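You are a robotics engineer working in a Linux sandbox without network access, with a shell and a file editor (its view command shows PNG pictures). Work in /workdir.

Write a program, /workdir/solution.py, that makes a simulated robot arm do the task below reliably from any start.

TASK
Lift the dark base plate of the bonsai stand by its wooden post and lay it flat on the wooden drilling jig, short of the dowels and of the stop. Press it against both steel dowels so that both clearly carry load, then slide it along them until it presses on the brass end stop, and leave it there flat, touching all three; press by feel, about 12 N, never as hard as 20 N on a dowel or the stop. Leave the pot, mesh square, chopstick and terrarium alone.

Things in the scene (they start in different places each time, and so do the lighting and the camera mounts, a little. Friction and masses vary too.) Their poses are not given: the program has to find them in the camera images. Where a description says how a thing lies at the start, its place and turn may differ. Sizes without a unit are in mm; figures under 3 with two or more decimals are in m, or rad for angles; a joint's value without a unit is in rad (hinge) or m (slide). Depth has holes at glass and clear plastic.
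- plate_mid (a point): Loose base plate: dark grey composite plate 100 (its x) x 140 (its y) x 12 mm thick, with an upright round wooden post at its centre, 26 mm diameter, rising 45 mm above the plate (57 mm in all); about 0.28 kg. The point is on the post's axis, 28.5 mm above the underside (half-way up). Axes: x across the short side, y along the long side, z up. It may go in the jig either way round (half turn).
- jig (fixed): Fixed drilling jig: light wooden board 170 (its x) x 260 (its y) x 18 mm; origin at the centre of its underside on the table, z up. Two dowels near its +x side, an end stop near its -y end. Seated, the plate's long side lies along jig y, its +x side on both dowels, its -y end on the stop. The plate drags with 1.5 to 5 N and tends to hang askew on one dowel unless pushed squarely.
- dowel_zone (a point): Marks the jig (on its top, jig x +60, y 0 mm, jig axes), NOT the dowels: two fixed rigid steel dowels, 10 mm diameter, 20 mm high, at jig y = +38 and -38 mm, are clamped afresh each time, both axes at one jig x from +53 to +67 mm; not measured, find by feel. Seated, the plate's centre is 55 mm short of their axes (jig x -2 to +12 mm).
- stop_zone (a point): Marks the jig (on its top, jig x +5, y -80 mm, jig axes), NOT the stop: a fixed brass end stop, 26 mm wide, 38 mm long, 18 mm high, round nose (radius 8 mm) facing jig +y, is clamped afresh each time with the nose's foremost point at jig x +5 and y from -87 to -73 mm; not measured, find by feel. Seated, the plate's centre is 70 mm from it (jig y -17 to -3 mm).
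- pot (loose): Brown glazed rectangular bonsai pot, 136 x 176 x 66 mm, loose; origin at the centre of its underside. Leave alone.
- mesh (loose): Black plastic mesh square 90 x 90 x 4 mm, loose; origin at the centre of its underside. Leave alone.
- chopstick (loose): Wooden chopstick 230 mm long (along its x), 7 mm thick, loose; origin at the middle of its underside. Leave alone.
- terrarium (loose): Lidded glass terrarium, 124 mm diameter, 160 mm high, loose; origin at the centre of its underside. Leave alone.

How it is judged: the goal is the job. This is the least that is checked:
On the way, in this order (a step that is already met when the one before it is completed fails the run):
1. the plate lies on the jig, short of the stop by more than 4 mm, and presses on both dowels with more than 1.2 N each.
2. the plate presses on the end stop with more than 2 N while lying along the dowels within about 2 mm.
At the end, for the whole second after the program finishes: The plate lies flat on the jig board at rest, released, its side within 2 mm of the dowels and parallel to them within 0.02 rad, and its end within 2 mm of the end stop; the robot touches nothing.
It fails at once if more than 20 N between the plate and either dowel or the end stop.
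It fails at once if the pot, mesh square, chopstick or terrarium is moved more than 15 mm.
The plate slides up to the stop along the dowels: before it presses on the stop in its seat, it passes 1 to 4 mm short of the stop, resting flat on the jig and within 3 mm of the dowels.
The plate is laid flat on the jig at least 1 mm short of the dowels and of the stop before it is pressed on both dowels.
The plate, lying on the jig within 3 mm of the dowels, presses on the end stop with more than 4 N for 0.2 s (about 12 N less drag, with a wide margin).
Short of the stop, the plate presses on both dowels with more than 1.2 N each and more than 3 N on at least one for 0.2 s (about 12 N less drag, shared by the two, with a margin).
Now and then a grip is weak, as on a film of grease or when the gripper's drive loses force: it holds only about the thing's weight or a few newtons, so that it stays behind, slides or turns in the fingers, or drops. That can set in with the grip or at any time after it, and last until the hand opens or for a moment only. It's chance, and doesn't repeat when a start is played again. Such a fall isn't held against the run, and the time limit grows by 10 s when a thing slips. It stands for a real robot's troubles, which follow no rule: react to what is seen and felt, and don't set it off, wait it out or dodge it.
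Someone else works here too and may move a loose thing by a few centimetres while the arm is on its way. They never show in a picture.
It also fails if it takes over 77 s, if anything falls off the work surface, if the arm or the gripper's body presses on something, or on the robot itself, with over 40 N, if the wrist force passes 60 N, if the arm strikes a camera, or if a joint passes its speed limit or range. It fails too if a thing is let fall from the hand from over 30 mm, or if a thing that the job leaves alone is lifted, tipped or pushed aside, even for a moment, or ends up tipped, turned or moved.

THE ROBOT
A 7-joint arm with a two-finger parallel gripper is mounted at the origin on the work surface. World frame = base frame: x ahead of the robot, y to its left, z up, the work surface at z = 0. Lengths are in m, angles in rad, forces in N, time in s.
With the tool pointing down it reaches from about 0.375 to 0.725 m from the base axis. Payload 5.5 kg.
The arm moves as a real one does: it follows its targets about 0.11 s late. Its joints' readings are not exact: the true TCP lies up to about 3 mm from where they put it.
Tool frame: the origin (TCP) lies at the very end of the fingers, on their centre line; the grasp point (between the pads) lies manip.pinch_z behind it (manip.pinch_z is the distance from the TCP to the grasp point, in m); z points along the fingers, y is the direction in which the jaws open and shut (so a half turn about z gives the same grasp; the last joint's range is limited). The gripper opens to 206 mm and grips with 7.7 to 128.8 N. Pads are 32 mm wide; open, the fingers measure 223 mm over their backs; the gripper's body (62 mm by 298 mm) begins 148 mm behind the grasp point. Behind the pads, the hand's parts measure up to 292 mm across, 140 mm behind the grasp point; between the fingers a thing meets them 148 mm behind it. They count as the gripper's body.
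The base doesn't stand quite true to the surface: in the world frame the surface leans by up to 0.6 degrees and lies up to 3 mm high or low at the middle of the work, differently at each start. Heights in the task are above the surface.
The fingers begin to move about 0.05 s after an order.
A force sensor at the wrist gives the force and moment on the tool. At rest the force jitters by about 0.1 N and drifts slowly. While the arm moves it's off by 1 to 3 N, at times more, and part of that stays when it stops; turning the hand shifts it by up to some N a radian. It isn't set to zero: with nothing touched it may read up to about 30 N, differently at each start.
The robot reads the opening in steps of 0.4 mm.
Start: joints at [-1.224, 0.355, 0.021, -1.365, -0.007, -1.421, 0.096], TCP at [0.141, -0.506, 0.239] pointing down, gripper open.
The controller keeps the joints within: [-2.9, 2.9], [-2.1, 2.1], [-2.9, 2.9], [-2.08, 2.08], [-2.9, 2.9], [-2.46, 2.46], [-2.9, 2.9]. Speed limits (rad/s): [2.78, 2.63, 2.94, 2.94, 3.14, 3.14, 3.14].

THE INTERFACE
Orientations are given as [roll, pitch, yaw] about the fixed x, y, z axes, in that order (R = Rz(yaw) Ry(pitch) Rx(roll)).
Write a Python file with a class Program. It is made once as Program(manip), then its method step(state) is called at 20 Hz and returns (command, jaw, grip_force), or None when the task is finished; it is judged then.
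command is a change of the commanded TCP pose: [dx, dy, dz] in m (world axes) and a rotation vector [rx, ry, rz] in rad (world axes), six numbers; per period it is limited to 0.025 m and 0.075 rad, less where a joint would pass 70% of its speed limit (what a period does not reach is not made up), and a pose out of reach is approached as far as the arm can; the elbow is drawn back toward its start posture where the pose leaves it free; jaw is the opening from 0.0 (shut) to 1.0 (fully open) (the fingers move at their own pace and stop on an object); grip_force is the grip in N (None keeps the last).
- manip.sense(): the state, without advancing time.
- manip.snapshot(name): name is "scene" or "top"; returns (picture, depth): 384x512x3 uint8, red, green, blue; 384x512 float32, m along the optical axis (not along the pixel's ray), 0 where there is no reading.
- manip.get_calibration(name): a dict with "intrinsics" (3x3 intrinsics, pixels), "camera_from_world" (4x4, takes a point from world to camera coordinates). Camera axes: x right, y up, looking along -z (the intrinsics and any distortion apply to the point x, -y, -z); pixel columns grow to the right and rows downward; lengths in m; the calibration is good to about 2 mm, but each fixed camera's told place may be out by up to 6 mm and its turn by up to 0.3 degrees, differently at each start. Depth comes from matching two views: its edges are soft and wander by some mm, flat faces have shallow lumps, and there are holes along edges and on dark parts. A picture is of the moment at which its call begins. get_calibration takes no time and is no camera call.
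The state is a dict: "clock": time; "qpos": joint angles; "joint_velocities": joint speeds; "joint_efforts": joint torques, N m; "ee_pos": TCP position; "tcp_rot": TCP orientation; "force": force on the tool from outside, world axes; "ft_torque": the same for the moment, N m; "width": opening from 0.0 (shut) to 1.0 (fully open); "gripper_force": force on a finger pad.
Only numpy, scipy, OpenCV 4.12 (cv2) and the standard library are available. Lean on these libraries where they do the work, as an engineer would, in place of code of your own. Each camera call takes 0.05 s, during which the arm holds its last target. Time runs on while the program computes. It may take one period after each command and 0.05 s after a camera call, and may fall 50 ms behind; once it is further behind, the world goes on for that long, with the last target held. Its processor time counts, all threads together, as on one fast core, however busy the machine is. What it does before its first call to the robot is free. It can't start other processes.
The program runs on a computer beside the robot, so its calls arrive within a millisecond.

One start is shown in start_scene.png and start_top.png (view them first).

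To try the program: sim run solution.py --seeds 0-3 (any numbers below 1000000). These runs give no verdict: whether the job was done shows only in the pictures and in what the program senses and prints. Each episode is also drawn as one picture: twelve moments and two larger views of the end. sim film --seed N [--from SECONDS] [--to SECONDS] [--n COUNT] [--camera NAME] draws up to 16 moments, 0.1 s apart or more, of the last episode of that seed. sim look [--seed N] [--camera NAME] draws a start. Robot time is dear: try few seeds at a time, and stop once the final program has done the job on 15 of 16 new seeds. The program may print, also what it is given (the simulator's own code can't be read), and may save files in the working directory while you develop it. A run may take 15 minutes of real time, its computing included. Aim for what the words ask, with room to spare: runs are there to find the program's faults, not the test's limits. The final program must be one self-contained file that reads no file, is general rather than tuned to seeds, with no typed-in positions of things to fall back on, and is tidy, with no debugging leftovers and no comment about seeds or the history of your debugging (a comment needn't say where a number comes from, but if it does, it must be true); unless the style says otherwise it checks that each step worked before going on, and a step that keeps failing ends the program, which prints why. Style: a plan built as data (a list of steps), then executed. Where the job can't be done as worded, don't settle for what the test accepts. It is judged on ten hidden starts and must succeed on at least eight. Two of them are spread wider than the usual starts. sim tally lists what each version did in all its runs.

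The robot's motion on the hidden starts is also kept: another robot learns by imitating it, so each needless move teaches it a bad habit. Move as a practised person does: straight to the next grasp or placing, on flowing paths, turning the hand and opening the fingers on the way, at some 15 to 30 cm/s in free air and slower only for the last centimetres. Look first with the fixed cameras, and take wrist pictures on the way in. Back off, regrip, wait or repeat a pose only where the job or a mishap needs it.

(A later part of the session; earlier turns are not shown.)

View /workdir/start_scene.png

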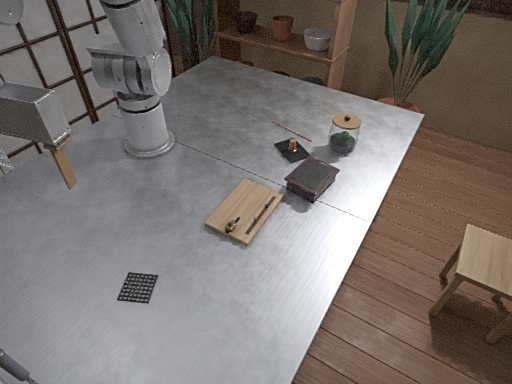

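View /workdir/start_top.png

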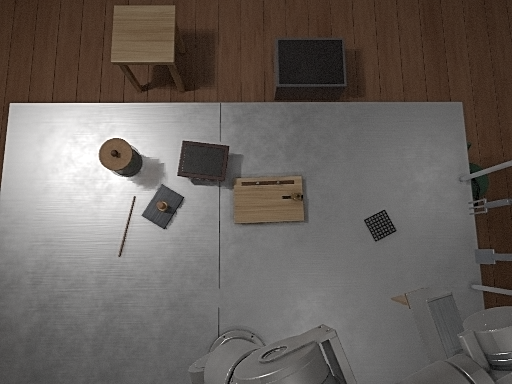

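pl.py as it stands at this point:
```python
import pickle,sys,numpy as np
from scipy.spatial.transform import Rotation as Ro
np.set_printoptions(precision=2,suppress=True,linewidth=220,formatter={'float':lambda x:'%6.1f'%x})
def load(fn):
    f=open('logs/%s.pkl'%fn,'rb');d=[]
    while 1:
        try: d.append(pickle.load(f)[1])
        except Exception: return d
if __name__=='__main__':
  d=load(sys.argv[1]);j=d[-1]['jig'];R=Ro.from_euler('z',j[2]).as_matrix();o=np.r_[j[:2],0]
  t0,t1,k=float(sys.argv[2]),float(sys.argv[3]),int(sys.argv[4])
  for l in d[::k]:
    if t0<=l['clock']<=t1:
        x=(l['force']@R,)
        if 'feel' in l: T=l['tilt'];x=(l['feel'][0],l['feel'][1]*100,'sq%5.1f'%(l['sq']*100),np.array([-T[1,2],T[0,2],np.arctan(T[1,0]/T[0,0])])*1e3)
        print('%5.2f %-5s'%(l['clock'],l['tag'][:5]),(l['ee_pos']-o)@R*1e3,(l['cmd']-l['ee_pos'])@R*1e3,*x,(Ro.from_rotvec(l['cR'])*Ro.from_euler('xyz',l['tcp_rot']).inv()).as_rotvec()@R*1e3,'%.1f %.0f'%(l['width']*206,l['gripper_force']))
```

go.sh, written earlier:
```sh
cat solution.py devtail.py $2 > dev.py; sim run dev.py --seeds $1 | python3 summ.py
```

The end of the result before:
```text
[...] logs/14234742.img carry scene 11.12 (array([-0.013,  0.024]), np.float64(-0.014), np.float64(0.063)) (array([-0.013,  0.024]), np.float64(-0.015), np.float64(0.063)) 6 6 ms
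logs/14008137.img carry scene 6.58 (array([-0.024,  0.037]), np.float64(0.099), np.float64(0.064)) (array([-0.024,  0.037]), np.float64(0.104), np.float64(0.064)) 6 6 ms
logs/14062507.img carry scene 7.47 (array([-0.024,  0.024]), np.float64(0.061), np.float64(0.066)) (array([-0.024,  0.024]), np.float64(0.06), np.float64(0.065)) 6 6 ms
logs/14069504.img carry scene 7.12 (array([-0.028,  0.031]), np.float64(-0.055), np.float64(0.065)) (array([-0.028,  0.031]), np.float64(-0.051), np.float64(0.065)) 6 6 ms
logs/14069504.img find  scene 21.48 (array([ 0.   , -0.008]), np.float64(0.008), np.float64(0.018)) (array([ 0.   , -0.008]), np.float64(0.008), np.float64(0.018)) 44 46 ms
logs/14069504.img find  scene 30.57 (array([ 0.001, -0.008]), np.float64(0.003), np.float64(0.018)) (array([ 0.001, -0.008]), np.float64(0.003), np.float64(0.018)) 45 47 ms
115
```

```bash
cd /workdir && awk 'length>120{print FILENAME": "FNR}' solution.py; python3 -m pyflakes solution.py 2>&1 | head; for c in $(grep -oE '\b[A-Z][A-Z_]{2,}\b' solution.py | sort | uniq -c | awk '$1<2{print $2}'); do echo once $c; done; sh go.sh 23,24,25
```

```text
once BORDER_CONSTANT
once INTER_CUBIC
once INTER_NEAREST
once TCP
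seed 23: ran (28.1 s, 0.3 s of it while the program computed)
  peaks (forces smoothed over 0.04 s; joint_speed as a share of its limit): {'wrist_N': 23.51, 'joint_speed': 0.31}; upsets: ['plate was moved 27 mm at 3.1 s']
  printed:
    log 92070935
      | lay fl 8.8-11.2 Fmax [-0.1 0.5 4.0] Fend [-0.9 -0.3 3.8] Mend [8.9 7.3 -1.4] sq 17 air 0.00 at [-21.8 10.5] tilt [-0.9 -0.0 -0.1]
      | lay fl 12.7-13.9 Fmax [1.8 0.5 12.3] Fend [1.5 0.2 9.1] Mend [5.8 17.9 -0.6] sq 17 air 0.00 at [-20.7 16.3] tilt [0.2 -3.8 -29.0]
      | press  13.9-18.9 Fmax [11.8 2.9 25.0] Fend [11.7 2.6 14.3] Mend [-18.5 -23.2 -24.0] sq -3 air 0.00 at [3.7 22.6] tilt [5.3 -0.2 38.0]
      | slide  18.9-25.9 Fmax [12.6 12.8 15.4] Fend [8.4 12.6 13.6] Mend [-40.0 -8.6 14.5] sq -3 air 0.00 at [5.3 -10.3] tilt [7.9 -1.7 -1.3]
      0.05 look top sc 0.70 sh [0.95] h 0.0000 sl [0. 0.] injig [-0.2172  0.4618] -0.120
      3.85 look scene sc 0.61 sh [0.71, 0.53] h 0.0000 sl [0. 0.] injig [-0.2015  0.4781] -0.088
      4.70 look scene sc 0.48 sh [0.53, 0.3, 0.53] h 0.0000 sl [0. 0.] injig [-0.2011  0.483 ] -0.103
      7.80 look scene sc 0.00 sh [0.5] h 0.0654 sl [0. 0.] injig [-0.0246  0.0328] -0.024 dhold [-0.0047 -0.003  -0.0006] -0.013
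    11.2 s, lay flat: the fingers slide down the post.
      11.40 look scene sc 0.54 sh [0.6, 0.6, 0.53] h 0.0180 sl [0. 0.] injig [-0.0193  0.0167] -0.029
      26.75 look scene sc 0.66 sh [0.74, 0.7] h 0.0180 sl [0. 0.] injig [ 0.0086 -0.0103] -0.010
    The plate is seated against both dowels and the stop.
seed 24: ran (21.94 s, 0.29 s of it while the program computed)
  peaks (forces smoothed over 0.04 s; joint_speed as a share of its limit): {'wrist_N': 21.79, 'joint_speed': 0.21}; upsets: ['plate was moved 35 mm at 3.0 s']
  printed:
    log 91990283
      | touch  8.6-9.8 Fmax [0.6 0.3 0.9] Fend [0.0 0.0 0.4] Mend [0.1 1.4 -0.2] sq 286 air 1.00 at [-14.6 10.7] tilt [-0.9 0.3 -0.0]
      | lay fl 9.8-9.9 Fmax [4.1 2.9 18.8] Fend [3.2 1.9 13.7] Mend [-15.0 -2.4 -0.7] sq -12 air 0.00 at [-14.0 10.4] tilt [-1.3 0.6 -0.1]
      | press  10.0-15.4 Fmax [11.3 4.3 24.3] Fend [11.2 0.2 15.8] Mend [-12.3 -21.6 -13.1] sq 1 air 0.19 at [6.7 10.0] tilt [-1.1 4.5 -4.1]
      | slide  15.4-19.7 Fmax [11.4 13.2 15.9] Fend [11.1 13.1 14.8] Mend [-40.2 -16.7 7.6] sq -6 air 0.00 at [6.8 -5.8] tilt [3.1 4.9 -9.8]
      0.05 look top sc 0.69 sh [0.99] h 0.0000 sl [0. 0.] injig [0.0332 0.4826] 1.501
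      3.74 look scene sc 0.56 sh [0.29, 0.51] h 0.0000 sl [0. 0.] injig [0.0026 0.4708] 1.503
      4.59 look scene sc 0.47 sh [0.46, 0.47, 0.53] h 0.0000 sl [0. 0.] injig [0.001  0.4711] 1.511
      7.54 look scene sc 0.00 sh [0.51] h 0.0644 sl [0. 0.] injig [-0.0259  0.035 ] 0.037 dhold [-0.0017  0.0018 -0.0001] 0.022
      20.59 look scene sc 0.65 sh [0.65, 0.67] h 0.0180 sl [0. 0.] injig [ 0.0087 -0.0055] -0.008
    The plate is seated against both dowels and the stop.
seed 25: ran (19.72 s, 0.28 s of it while the program computed)
  peaks (forces smoothed over 0.04 s; joint_speed as a share of its limit): {'wrist_N': 20.2, 'joint_speed': 0.37}
  printed:
    log 92181973
      | touch  7.8-8.9 Fmax [0.4 0.2 0.5] Fend [0.0 -0.0 0.3] Mend [3.0 2.2 0.5] sq 64 air 1.00 at [-15.2 10.6] tilt [-1.0 0.2 -0.0]
      | lay fl 8.9-9.0 Fmax [4.1 1.6 18.3] Fend [3.0 1.1 13.6] Mend [10.4 3.5 2.0] sq 7 air 0.00 at [-14.1 10.2] tilt [-1.6 -0.2 0.1]
      | press  9.1-11.7 Fmax [11.6 2.0 16.7] Fend [11.5 -0.1 14.3] Mend [11.5 -13.5 -13.0] sq 2 air 0.06 at [-2.7 9.3] tilt [-2.7 -1.4 3.0]
      | slide  11.8-17.5 Fmax [14.4 12.9 16.0] Fend [10.5 12.9 12.0] Mend [-16.3 -12.2 19.8] sq -3 air 0.00 at [-2.7 -15.1] tilt [0.0 0.3 -6.0]
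      0.05 look top sc 0.68 sh [0.94] h 0.0000 sl [0. 0.] injig [0.1026 0.3521] -0.513
      3.42 look scene sc 0.59 sh [0.76, 0.78] h 0.0000 sl [0. 0.] injig [0.1034 0.3495] -0.512
      4.17 look scene sc 0.50 sh [0.68, 0.66, 0.44] h 0.0000 sl [0. 0.] injig [0.1032 0.3501] -0.504
      6.78 look scene sc 0.00 sh [0.59] h 0.0658 sl [0. 0.] injig [-0.0135  0.0327] -0.009 dhold [-0.0006  0.0016 -0.0003] 0.001
      18.38 look scene sc 0.63 sh [0.69, 0.67] h 0.0180 sl [0. 0.] injig [-0.0001 -0.0151] -0.007
    The plate is seated against both dowels and the stop.
3 run
```

```bash
cd /workdir && python3 pl.py 92070935 8.3 26 4
```

```text
 8.35 carry [ -22.7   12.2   57.3] [   0.6   -1.0   -4.0] [  -0.3    0.7   -0.5] [ -21.5   -2.4    7.8] sq  5.4 [  -0.2    1.6    1.4] [   0.2   -1.6   -1.4] 25.6 8
 8.55 carry [ -21.4   12.0   53.2] [  -0.7   -0.9   -2.5] [   0.3    0.7   -0.0] [ -22.2    7.6    8.7] sq  5.3 [  -0.5   -0.6    1.7] [   0.5    0.6   -1.7] 25.6 8
 8.75 carry [ -21.3   11.6   51.2] [  -0.8   -0.4   -2.0] [   0.2    0.8    3.8] [ -19.0    8.3    9.0] sq  5.5 [  -0.7   -1.0    1.3] [   0.7    1.0   -1.3] 25.6 8
 8.95 lay f [ -21.5   11.2   49.9] [  -0.6   -0.0   -0.7] [   0.8    0.1    3.5] [  10.0    1.8   -1.2] sq -2.7 [  -0.6   -0.6    0.7] [   0.7    0.6   -0.7] 25.6 8
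 9.15 lay f [ -21.6   11.2   49.9] [  -0.5    0.0   -1.1] [   0.5   -0.1    3.7] [   3.3   -4.9   -1.3] sq -1.4 [  -0.6   -0.5    0.6] [   0.6    0.5   -0.6] 25.6 8
 9.35 lay f [ -21.8   11.2   49.0] [  -0.3   -0.0   -0.6] [   0.7   -0.2    3.9] [   5.3   -3.6   -1.4] sq -1.7 [  -0.6   -0.0    0.7] [   0.6    0.0   -0.6] 25.6 8
 9.55 lay f [ -21.8   11.2   48.6] [  -0.2   -0.0   -0.6] [   0.7   -0.1    3.8] [   3.9    1.1   -2.3] sq -2.9 [  -0.6    0.1    0.7] [   0.6   -0.1   -0.7] 25.6 8
 9.75 lay f [ -21.8   11.0   48.3] [  -0.2    0.2   -0.7] [   0.6   -0.2    4.0] [   5.6   -2.5   -1.8] sq -1.9 [  -1.0    0.1    0.9] [   1.0   -0.1   -0.9] 25.6 8
 9.95 lay f [ -21.8   11.0   48.0] [  -0.2    0.2   -0.7] [   0.4   -0.3    3.8] [   9.9   -6.2   -2.2] sq -1.5 [  -1.0    0.1    1.0] [   1.0   -0.1   -1.0] 25.6 8
10.15 lay f [ -21.8   11.0   47.6] [  -0.2    0.1   -0.7] [   0.5   -0.1    3.9] [   2.9   -0.0   -1.3] sq -1.7 [  -1.0    0.0    1.0] [   1.0   -0.0   -1.0] 25.6 8
10.35 lay f [ -21.8   10.9   47.2] [  -0.2    0.3   -0.7] [   0.8   -0.0    3.6] [  13.4    6.2   -0.6] sq -1.8 [  -1.0    0.0    0.4] [   1.0   -0.0   -0.4] 25.6 8
10.55 lay f [ -21.9   10.7   46.9] [  -0.2    0.5   -0.7] [   1.0   -0.1    3.8] [   2.8   10.7   -2.3] sq -3.3 [  -0.9   -0.0   -0.1] [   0.9    0.0    0.1] 25.6 8
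10.75 lay f [ -21.9   10.7   46.5] [  -0.2    0.4   -0.7] [   0.7   -0.2    3.9] [   4.9   -1.7   -1.6] sq -1.9 [  -0.9   -0.0   -0.1] [   0.9    0.0    0.1] 25.6 8
10.95 lay f [ -21.9   10.7   46.1] [  -0.2    0.4   -0.7] [   0.8   -0.3    3.4] [   7.4    4.5   -0.8] sq -1.1 [  -0.9   -0.0   -0.2] [   0.9    0.0    0.2] 25.6 8
11.15 lay f [ -21.9   10.8   45.7] [  -0.2    0.4   -0.7] [   0.9   -0.3    3.9] [   8.5    7.1   -1.6] sq -1.8 [  -0.9   -0.0   -0.1] [   0.9    0.0    0.2] 25.6 8
11.35 let g [ -21.9   10.8   45.5] [   0.0   -0.0    0.1] [ -18.4    3.3   -1.5] [  -0.0   -0.1    0.4] 41.7 0
11.60 reach [ -21.9   10.5   45.5] [  -0.4    4.8    0.2] [ -18.3    3.4   -1.4] [   4.1   -1.6    3.7] 55.9 0
11.80 reach [ -24.2   11.4   44.0] [   1.7    5.4    1.7] [ -18.4    3.3   -1.7] [   4.5   -5.2    3.5] 55.9 0
12.00 grip  [ -24.0   14.1   44.2] [   1.5    2.7    1.5] [ -18.7    3.4   -1.8] [   3.5   -4.4    0.8] 55.9 0
12.20 grip  [ -23.1   15.4   45.6] [   0.6    1.4    0.0] [ -18.8    3.4   -1.8] [   2.3   -1.5    0.5] 43.6 0
12.40 grip  [ -22.9   15.8   45.9] [   0.4    1.0   -0.2] [ -18.7    3.5   -1.9] [   1.8   -0.9    0.6] 35.2 0
12.60 grip  [ -22.8   15.9   45.9] [   0.3    0.9   -0.2] [ -17.9    3.5   -2.3] [   1.5   -0.7    0.7] 27.2 0
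12.80 lay f [ -22.7   15.9   45.9] [   0.3    0.9   -0.6] [  -0.4   -0.1    1.8] [  -4.1    7.8    0.7] sq  2.1 [   0.0   -0.0  -29.3] [   1.5   -0.5    0.7] 25.6 25
13.00 lay f [ -22.6   15.9   45.9] [   0.1    0.9   -1.1] [  -0.8    0.2    2.3] [  -3.1    5.8    1.0] sq  1.8 [  -0.0   -0.4  -29.4] [   1.5   -0.1    0.7] 25.6 25
13.20 lay f [ -21.9   16.1   45.9] [  -0.5    0.7   -1.5] [  -1.7   -0.0    4.6] [  -4.2    1.4    1.0] sq  4.4 [   0.3   -1.8  -29.6] [   1.2    1.2    0.9] 25.6 25
13.40 lay f [ -21.6   16.1   45.9] [  -0.9    0.7   -1.8] [  -1.3   -0.8    4.3] [   5.9    8.1    1.0] sq  6.8 [   0.3   -2.6  -29.5] [   1.2    2.0    0.8] 25.6 25
13.60 lay f [ -21.1   16.4   45.9] [  -1.3    0.4   -2.1] [  -1.2   -0.5    4.1] [   3.8   16.9    1.0] sq  5.4 [   0.3   -3.3  -29.0] [   1.3    2.8    0.3] 25.6 25
13.80 lay f [ -20.9   16.4   45.9] [  -1.5    0.4   -2.4] [  -1.4    0.2    7.9] [   4.0   19.1   -0.3] sq  1.9 [   0.2   -3.8  -29.0] [   1.3    3.4    0.3] 25.6 25
14.00 press [ -20.9   16.4   45.8] [  -0.8    0.4   -2.3] [  -1.2   -0.4    5.8] [   5.3    4.8    0.8] sq  4.9 [   0.2   -4.0  -29.0] [   1.3    3.6    0.3] 25.6 10
14.20 press [ -20.9   16.4   45.4] [   0.7    0.4   -1.4] [   1.0   -0.6   24.8] [   8.1    1.4   -1.0] sq -0.7 [   0.2   -3.4  -29.0] [   1.3    3.0    0.3] 25.6 10
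14.40 press [ -19.8   16.4   45.0] [   0.8    0.4   -0.5] [  -5.7   -1.6   21.1] [  12.1   -4.9    1.1] sq 19.1 [   0.3   -3.9  -28.9] [   1.2    3.5    5.9] 25.6 10
14.60 press [ -17.5   17.9   45.0] [   0.0   -1.1   -0.4] [  -2.4   -2.2   13.6] [   0.7   13.3   -0.7] sq 13.4 [   1.8   -5.7  -23.6] [  -0.3    5.3    3.2] 25.6 10
14.80 press [ -16.3   18.8   45.0] [   0.3   -2.0   -0.3] [  -3.6   -1.9   15.3] [   3.2   13.7   -0.6] sq 14.9 [   2.8   -5.1  -21.3] [  -1.3    4.7    5.2] 25.6 10
15.00 press [ -14.6   20.1   45.0] [   0.0   -3.3   -0.3] [  -2.8   -2.4   14.2] [  11.2   17.2   -0.7] sq 15.5 [   4.1   -5.4  -16.7] [  -2.6    5.1    1.8] 25.6 10
15.20 press [ -13.3   20.7   45.0] [   0.3   -3.9   -0.2] [  -4.0   -0.9   15.2] [   0.1   10.8   -0.4] sq 13.0 [   4.5   -4.8  -15.1] [  -3.0    4.5    3.6] 25.6 10
15.40 press [ -11.7   21.3   45.0] [   0.1   -4.5   -0.2] [  -3.6   -1.1   13.9] [  -3.3   -1.5   -0.4] sq 13.4 [   4.4   -5.0  -10.1] [  -2.9    4.7    2.7] 25.6 10
15.60 press [ -10.1   21.9   45.0] [   0.0   -5.1   -0.2] [  -3.6   -1.1   13.5] [  -5.1   -0.9   -0.2] sq 13.5 [   4.5   -5.0   -4.9] [  -3.0    4.6    1.8] 25.6 10
15.80 press [  -8.6   22.3   45.0] [  -0.0   -5.5   -0.1] [  -4.3   -0.4   14.2] [  -0.2   -4.8    0.0] sq 12.7 [   4.7   -4.8   -0.1] [  -3.2    4.5    1.3] 25.6 10
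16.00 press [  -7.3   22.4   45.0] [  -0.1   -5.6   -0.1] [  -4.0    0.0   14.0] [  -4.1    3.8    0.2] sq 10.6 [   4.9   -4.8    3.8] [  -3.4    4.4    0.7] 25.6 10
16.20 press [  -6.0   22.4   45.0] [  -0.0   -5.6   -0.1] [  -3.7    0.3   13.8] [ -13.0   10.3    1.4] sq  9.9 [   4.9   -4.7    7.1] [  -3.4    4.4    0.4] 25.6 10
16.40 press [  -4.7   22.5   45.0] [  -0.0   -5.7   -0.1] [  -3.8   -0.2   13.9] [   1.7    6.4    1.9] sq 12.7 [   4.9   -4.7   10.2] [  -3.4    4.4    0.6] 25.6 10
16.60 press [  -3.4   22.5   45.0] [  -0.1   -5.7   -0.1] [  -3.9    0.3   13.7] [ -10.5    4.8    2.1] sq 11.3 [   4.9   -4.7   13.6] [  -3.4    4.4    0.7] 25.6 10
16.80 press [  -2.1   22.5   45.0] [  -0.1   -5.7   -0.1] [  -3.4    0.3   13.6] [ -10.5   17.2    1.8] sq  9.8 [   5.0   -4.7   17.2] [  -3.4    4.4    0.5] 25.6 10
17.00 press [  -0.8   22.5   45.0] [  -0.1   -5.7   -0.1] [  -3.8    0.6   13.6] [ -22.9    4.6    2.4] sq 10.0 [   5.0   -4.7   20.5] [  -3.4    4.4    0.6] 25.6 10
17.20 press [   0.5   22.6   45.1] [  -0.1   -5.8   -0.1] [  -3.8    0.2   13.6] [  -8.8    6.6    2.5] sq 11.7 [   5.0   -4.7   24.1] [  -3.4    4.4    0.8] 25.6 10
17.40 press [   1.8   22.6   45.1] [  -0.1   -5.8   -0.1] [  -3.5    0.2   13.5] [  -8.1   13.1    2.3] sq 11.1 [   5.0   -4.7   27.6] [  -3.5    4.4    0.6] 25.6 10
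17.60 press [   3.1   22.6   45.1] [  -0.1   -5.8   -0.1] [  -3.3    0.4   13.5] [ -15.3   19.5    4.4] sq 11.5 [   5.0   -4.7   31.2] [  -3.5    4.4    0.8] 25.6 10
17.80 press [   3.4   22.6   45.0] [   0.4   -5.8    0.2] [  -8.1    1.0   16.7] [ -14.1   -5.4   -4.9] sq 12.4 [   5.1   -2.9   35.1] [  -3.6    2.6    1.7] 25.6 10
18.00 press [   3.4   22.6   45.1] [   0.8   -5.8    0.3] [  -9.3    0.8   14.8] [ -13.4  -12.8  -20.9] sq  0.8 [   5.2   -1.8   37.8] [  -3.7    1.5   -0.7] 25.6 25
18.20 press [   3.4   22.6   45.1] [   1.1   -5.8    0.4] [ -10.4    1.6   14.9] [ -18.2  -21.0  -20.9] sq  0.6 [   5.3   -1.1   38.1] [  -3.7    0.8   -0.9] 25.6 25
18.40 press [   3.4   22.6   45.1] [   1.2   -5.8    0.5] [ -11.0    2.1   14.7] [ -18.7  -21.0  -21.7] sq -0.9 [   5.3   -0.6   38.1] [  -3.8    0.3   -0.9] 25.6 25
18.60 press [   3.5   22.6   45.1] [   1.3   -5.8    0.5] [ -11.4    2.4   14.7] [ -16.1  -21.2  -22.0] sq -1.5 [   5.3   -0.3   38.1] [  -3.8    0.0   -0.9] 25.6 25
18.80 press [   3.5   22.6   45.1] [   1.4   -5.8    0.6] [ -11.5    2.5   14.0] [ -16.5  -22.6  -24.6] sq -4.0 [   5.3   -0.1   38.0] [  -3.8   -0.2   -1.2] 25.6 25
19.00 slide [   3.6   22.6   45.1] [   1.3   -6.9    0.6] [ -11.6    2.5   13.2] [ -16.4  -24.8  -27.4] sq -6.5 [   5.4   -0.1   38.0] [  -3.8   -0.2   -1.8] 25.6 25
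19.20 slide [   3.8   22.0   45.1] [   1.1   -7.8    0.6] [ -11.4    6.0   14.3] [ -21.2  -17.9  -39.2] sq-21.6 [   5.4   -0.2   38.2] [  -3.8   -0.1   -5.6] 25.6 25
19.40 slide [   3.9   21.0   45.1] [   1.0   -8.1    0.7] [ -11.5    6.3   14.5] [ -26.0  -15.4  -40.0] sq-23.3 [   5.4   -0.1   36.5] [  -3.8   -0.2  -11.6] 25.6 25
19.60 slide [   4.1   20.3   45.1] [   0.7   -8.7    0.8] [ -11.6    6.0   14.8] [ -18.0  -13.7  -35.7] sq-19.5 [   5.4   -0.0   31.7] [  -3.8   -0.3  -12.0] 25.6 25
19.80 slide [   4.4   19.4   45.1] [   0.5   -9.0    0.8] [ -11.2    5.9   13.9] [ -16.2  -11.5  -35.9] sq-21.6 [   5.4   -0.2   27.3] [  -3.8   -0.1  -13.8] 25.6 25
20.00 slide [   4.6   18.5   45.1] [   0.3   -9.4    0.8] [ -11.0    6.2   14.2] [ -26.6   -6.5  -33.9] sq-21.2 [   5.5   -0.3   22.6] [  -3.8   -0.0  -14.9] 25.6 25
20.20 slide [   4.9   17.6   45.1] [   0.0   -9.8    0.9] [ -11.5    6.1   14.3] [ -22.6  -28.7  -33.2] sq-20.4 [   5.4   -0.5   17.9] [  -3.8    0.1  -15.8] 25.6 25
20.40 slide [   5.1   16.6   45.1] [  -0.2  -10.1    0.9] [ -11.1    6.0   14.5] [ -13.3  -16.9  -30.8] sq-20.0 [   5.5   -0.6   13.1] [  -3.8    0.3  -16.9] 25.6 25
20.60 slide [   5.1   15.3   45.1] [  -0.2  -10.1    0.9] [ -10.8    5.9   13.2] [ -24.5  -25.1  -16.3] sq -7.4 [   5.6   -0.7    8.2] [  -4.0    0.3  -14.1] 25.6 25
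20.80 slide [   5.1   13.9   45.1] [  -0.2   -9.9    0.9] [ -10.3    5.8   12.6] [ -28.4  -20.9   -9.1] sq -2.7 [   5.5   -0.8    5.9] [  -3.9    0.4  -11.7] 25.6 25
21.00 slide [   5.1   12.4   45.1] [  -0.2   -9.6    0.9] [  -9.3    5.4   11.8] [ -23.7   -3.8   -1.8] sq  1.5 [   5.5   -0.9    3.7] [  -3.9    0.6   -9.5] 25.6 25
21.20 slide [   5.1   10.9   45.1] [  -0.2   -9.5    0.9] [  -9.2    5.0   11.0] [ -19.8  -14.0   -0.4] sq  1.4 [   5.5   -1.1    3.2] [  -3.9    0.7   -9.0] 25.6 25
21.40 slide [   5.1    9.5   45.1] [  -0.2   -9.3    0.9] [  -8.6    4.8   10.5] [ -21.1   -7.0    1.4] sq  1.0 [   5.5   -1.2    2.6] [  -3.9    0.8   -8.5] 25.6 25
21.60 slide [   5.1    8.0   45.2] [  -0.2   -9.1    0.9] [  -8.2    4.5    9.5] [ -21.8   -4.8    2.8] sq  0.6 [   5.4   -1.3    2.1] [  -3.9    0.9   -8.0] 25.6 25
21.80 slide [   5.1    6.5   45.2] [  -0.2   -8.9    0.9] [  -7.6    4.3    8.6] [ -21.3    2.4    4.8] sq  0.8 [   5.4   -1.4    1.7] [  -3.8    1.1   -7.5] 25.6 25
22.00 slide [   5.1    5.0   45.2] [  -0.2   -8.8    0.9] [  -7.4    4.2    8.3] [ -26.2   -2.0    6.0] sq  0.7 [   5.4   -1.6    1.2] [  -3.8    1.2   -7.0] 25.6 25
22.20 slide [   5.1    3.4   45.2] [  -0.3   -8.4    0.9] [  -7.5    3.8    7.7] [ -18.0  -18.2    7.2] sq  0.8 [   5.4   -1.7    0.7] [  -3.8    1.3   -6.5] 25.6 25
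22.40 slide [   5.1    2.1   45.2] [  -0.2   -8.1    0.9] [  -6.9    3.9    7.0] [ -29.0   -7.3    9.0] sq  1.2 [   5.4   -1.8    0.2] [  -3.8    1.4   -6.0] 25.6 25
22.60 slide [   5.1    1.0   45.2] [  -0.3   -8.0    0.8] [  -6.4    3.5    6.5] [ -20.5   -3.0   10.6] sq  1.8 [   5.4   -1.9   -0.2] [  -3.8    1.5   -5.6] 25.6 25
22.80 slide [   5.1   -0.2   45.2] [  -0.2   -7.9    0.8] [  -6.6    3.2    6.7] [ -12.3  -11.7    9.4] sq -0.1 [   5.4   -2.0   -0.6] [  -3.8    1.6   -5.3] 25.6 25
23.00 slide [   5.1   -1.3   45.2] [  -0.3   -7.7    0.8] [  -6.1    3.6    6.7] [ -25.7   -1.8   12.7] sq  2.4 [   5.3   -2.1   -0.9] [  -3.8    1.7   -4.9] 25.6 25
23.20 slide [   5.1   -2.4   45.2] [  -0.2   -7.6    0.8] [  -5.5    3.2    6.7] [ -14.1   13.5   12.5] sq  1.4 [   5.3   -2.2   -1.3] [  -3.8    1.8   -4.6] 25.6 25
23.40 slide [   5.1   -3.5   45.2] [  -0.2   -7.5    0.7] [  -5.9    3.5    6.8] [ -21.3    0.8   14.0] sq  2.3 [   5.3   -2.2   -1.6] [  -3.8    1.9   -4.2] 25.6 25
23.60 slide [   5.2   -4.6   45.2] [  -0.2   -7.4    0.7] [  -5.6    3.5    6.8] [ -23.9    3.6   16.2] sq  3.8 [   5.3   -2.3   -2.0] [  -3.8    1.9   -3.8] 25.6 25
23.80 slide [   5.2   -5.8   45.2] [  -0.1   -7.3    0.7] [  -5.4    3.5    6.7] [ -24.0    7.8   16.1] sq  3.2 [   5.3   -2.3   -2.4] [  -3.8    2.0   -3.5] 25.6 25
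24.00 slide [   5.2   -6.9   45.2] [  -0.1   -7.1    0.7] [  -5.5    3.2    6.8] [ -15.0    6.9   17.0] sq  3.4 [   5.3   -2.3   -2.7] [  -3.8    2.0   -3.1] 25.6 25
24.20 slide [   5.2   -7.7   45.2] [  -0.1   -7.3    0.7] [  -6.1    4.0    8.5] [ -23.3    7.5   18.3] sq  4.0 [   5.6   -2.2   -2.7] [  -4.1    1.9   -3.1] 25.6 25
24.40 slide [   5.2   -8.4   45.2] [  -0.1   -7.6    0.7] [  -6.2    4.0    8.4] [ -20.7    9.8   18.3] sq  3.6 [   6.0   -2.2   -2.6] [  -4.4    1.8   -3.3] 25.6 25
24.60 slide [   5.2   -9.3   45.2] [  -0.1   -7.7    0.7] [  -6.4    3.8    8.6] [ -14.9    5.1   18.0] sq  2.5 [   6.1   -2.2   -2.7] [  -4.6    1.8   -3.1] 25.6 25
24.80 slide [   5.2  -10.3   45.2] [  -0.1   -7.8    0.7] [  -6.7    4.1    9.1] [ -21.2   -1.7   19.4] sq  3.2 [   6.3   -2.2   -2.8] [  -4.8    1.8   -3.1] 25.6 25
25.00 slide [   5.2  -10.4   45.2] [  -0.1   -8.2    0.7] [  -7.6    9.3   11.8] [ -34.8   -7.8   17.3] sq  0.5 [   7.0   -1.9   -2.1] [  -5.4    1.6   -3.8] 25.6 25
25.20 slide [   5.2  -10.4   45.2] [  -0.1   -8.5    0.7] [  -7.8   10.8   12.4] [ -35.5   -2.0   15.0] sq -1.9 [   7.3   -1.8   -1.7] [  -5.8    1.5   -4.2] 25.6 25
25.40 slide [   5.2  -10.4   45.2] [  -0.1   -8.7    0.7] [  -8.1   11.6   12.8] [ -33.4   -5.5   15.1] sq -2.0 [   7.5   -1.7   -1.4] [  -6.0    1.4   -4.4] 25.6 25
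25.60 slide [   5.2  -10.4   45.2] [  -0.1   -8.8    0.7] [  -8.2   12.4   13.3] [ -40.7   -6.0   14.6] sq -2.6 [   7.7   -1.7   -1.4] [  -6.2    1.4   -4.5] 25.6 25
25.80 slide [   5.2  -10.4   45.2] [  -0.1   -8.9    0.7] [  -8.3   12.6   13.6] [ -40.0   -7.6   15.0] sq -2.3 [   7.9   -1.7   -1.3] [  -6.3    1.3   -4.6] 25.6 25
26.00 relea [   5.3  -10.3   45.2] [  -0.1   -0.1    0.0] [ -18.2    3.9   -2.0] [  -0.1    0.2   -0.2] 31.0 0
```

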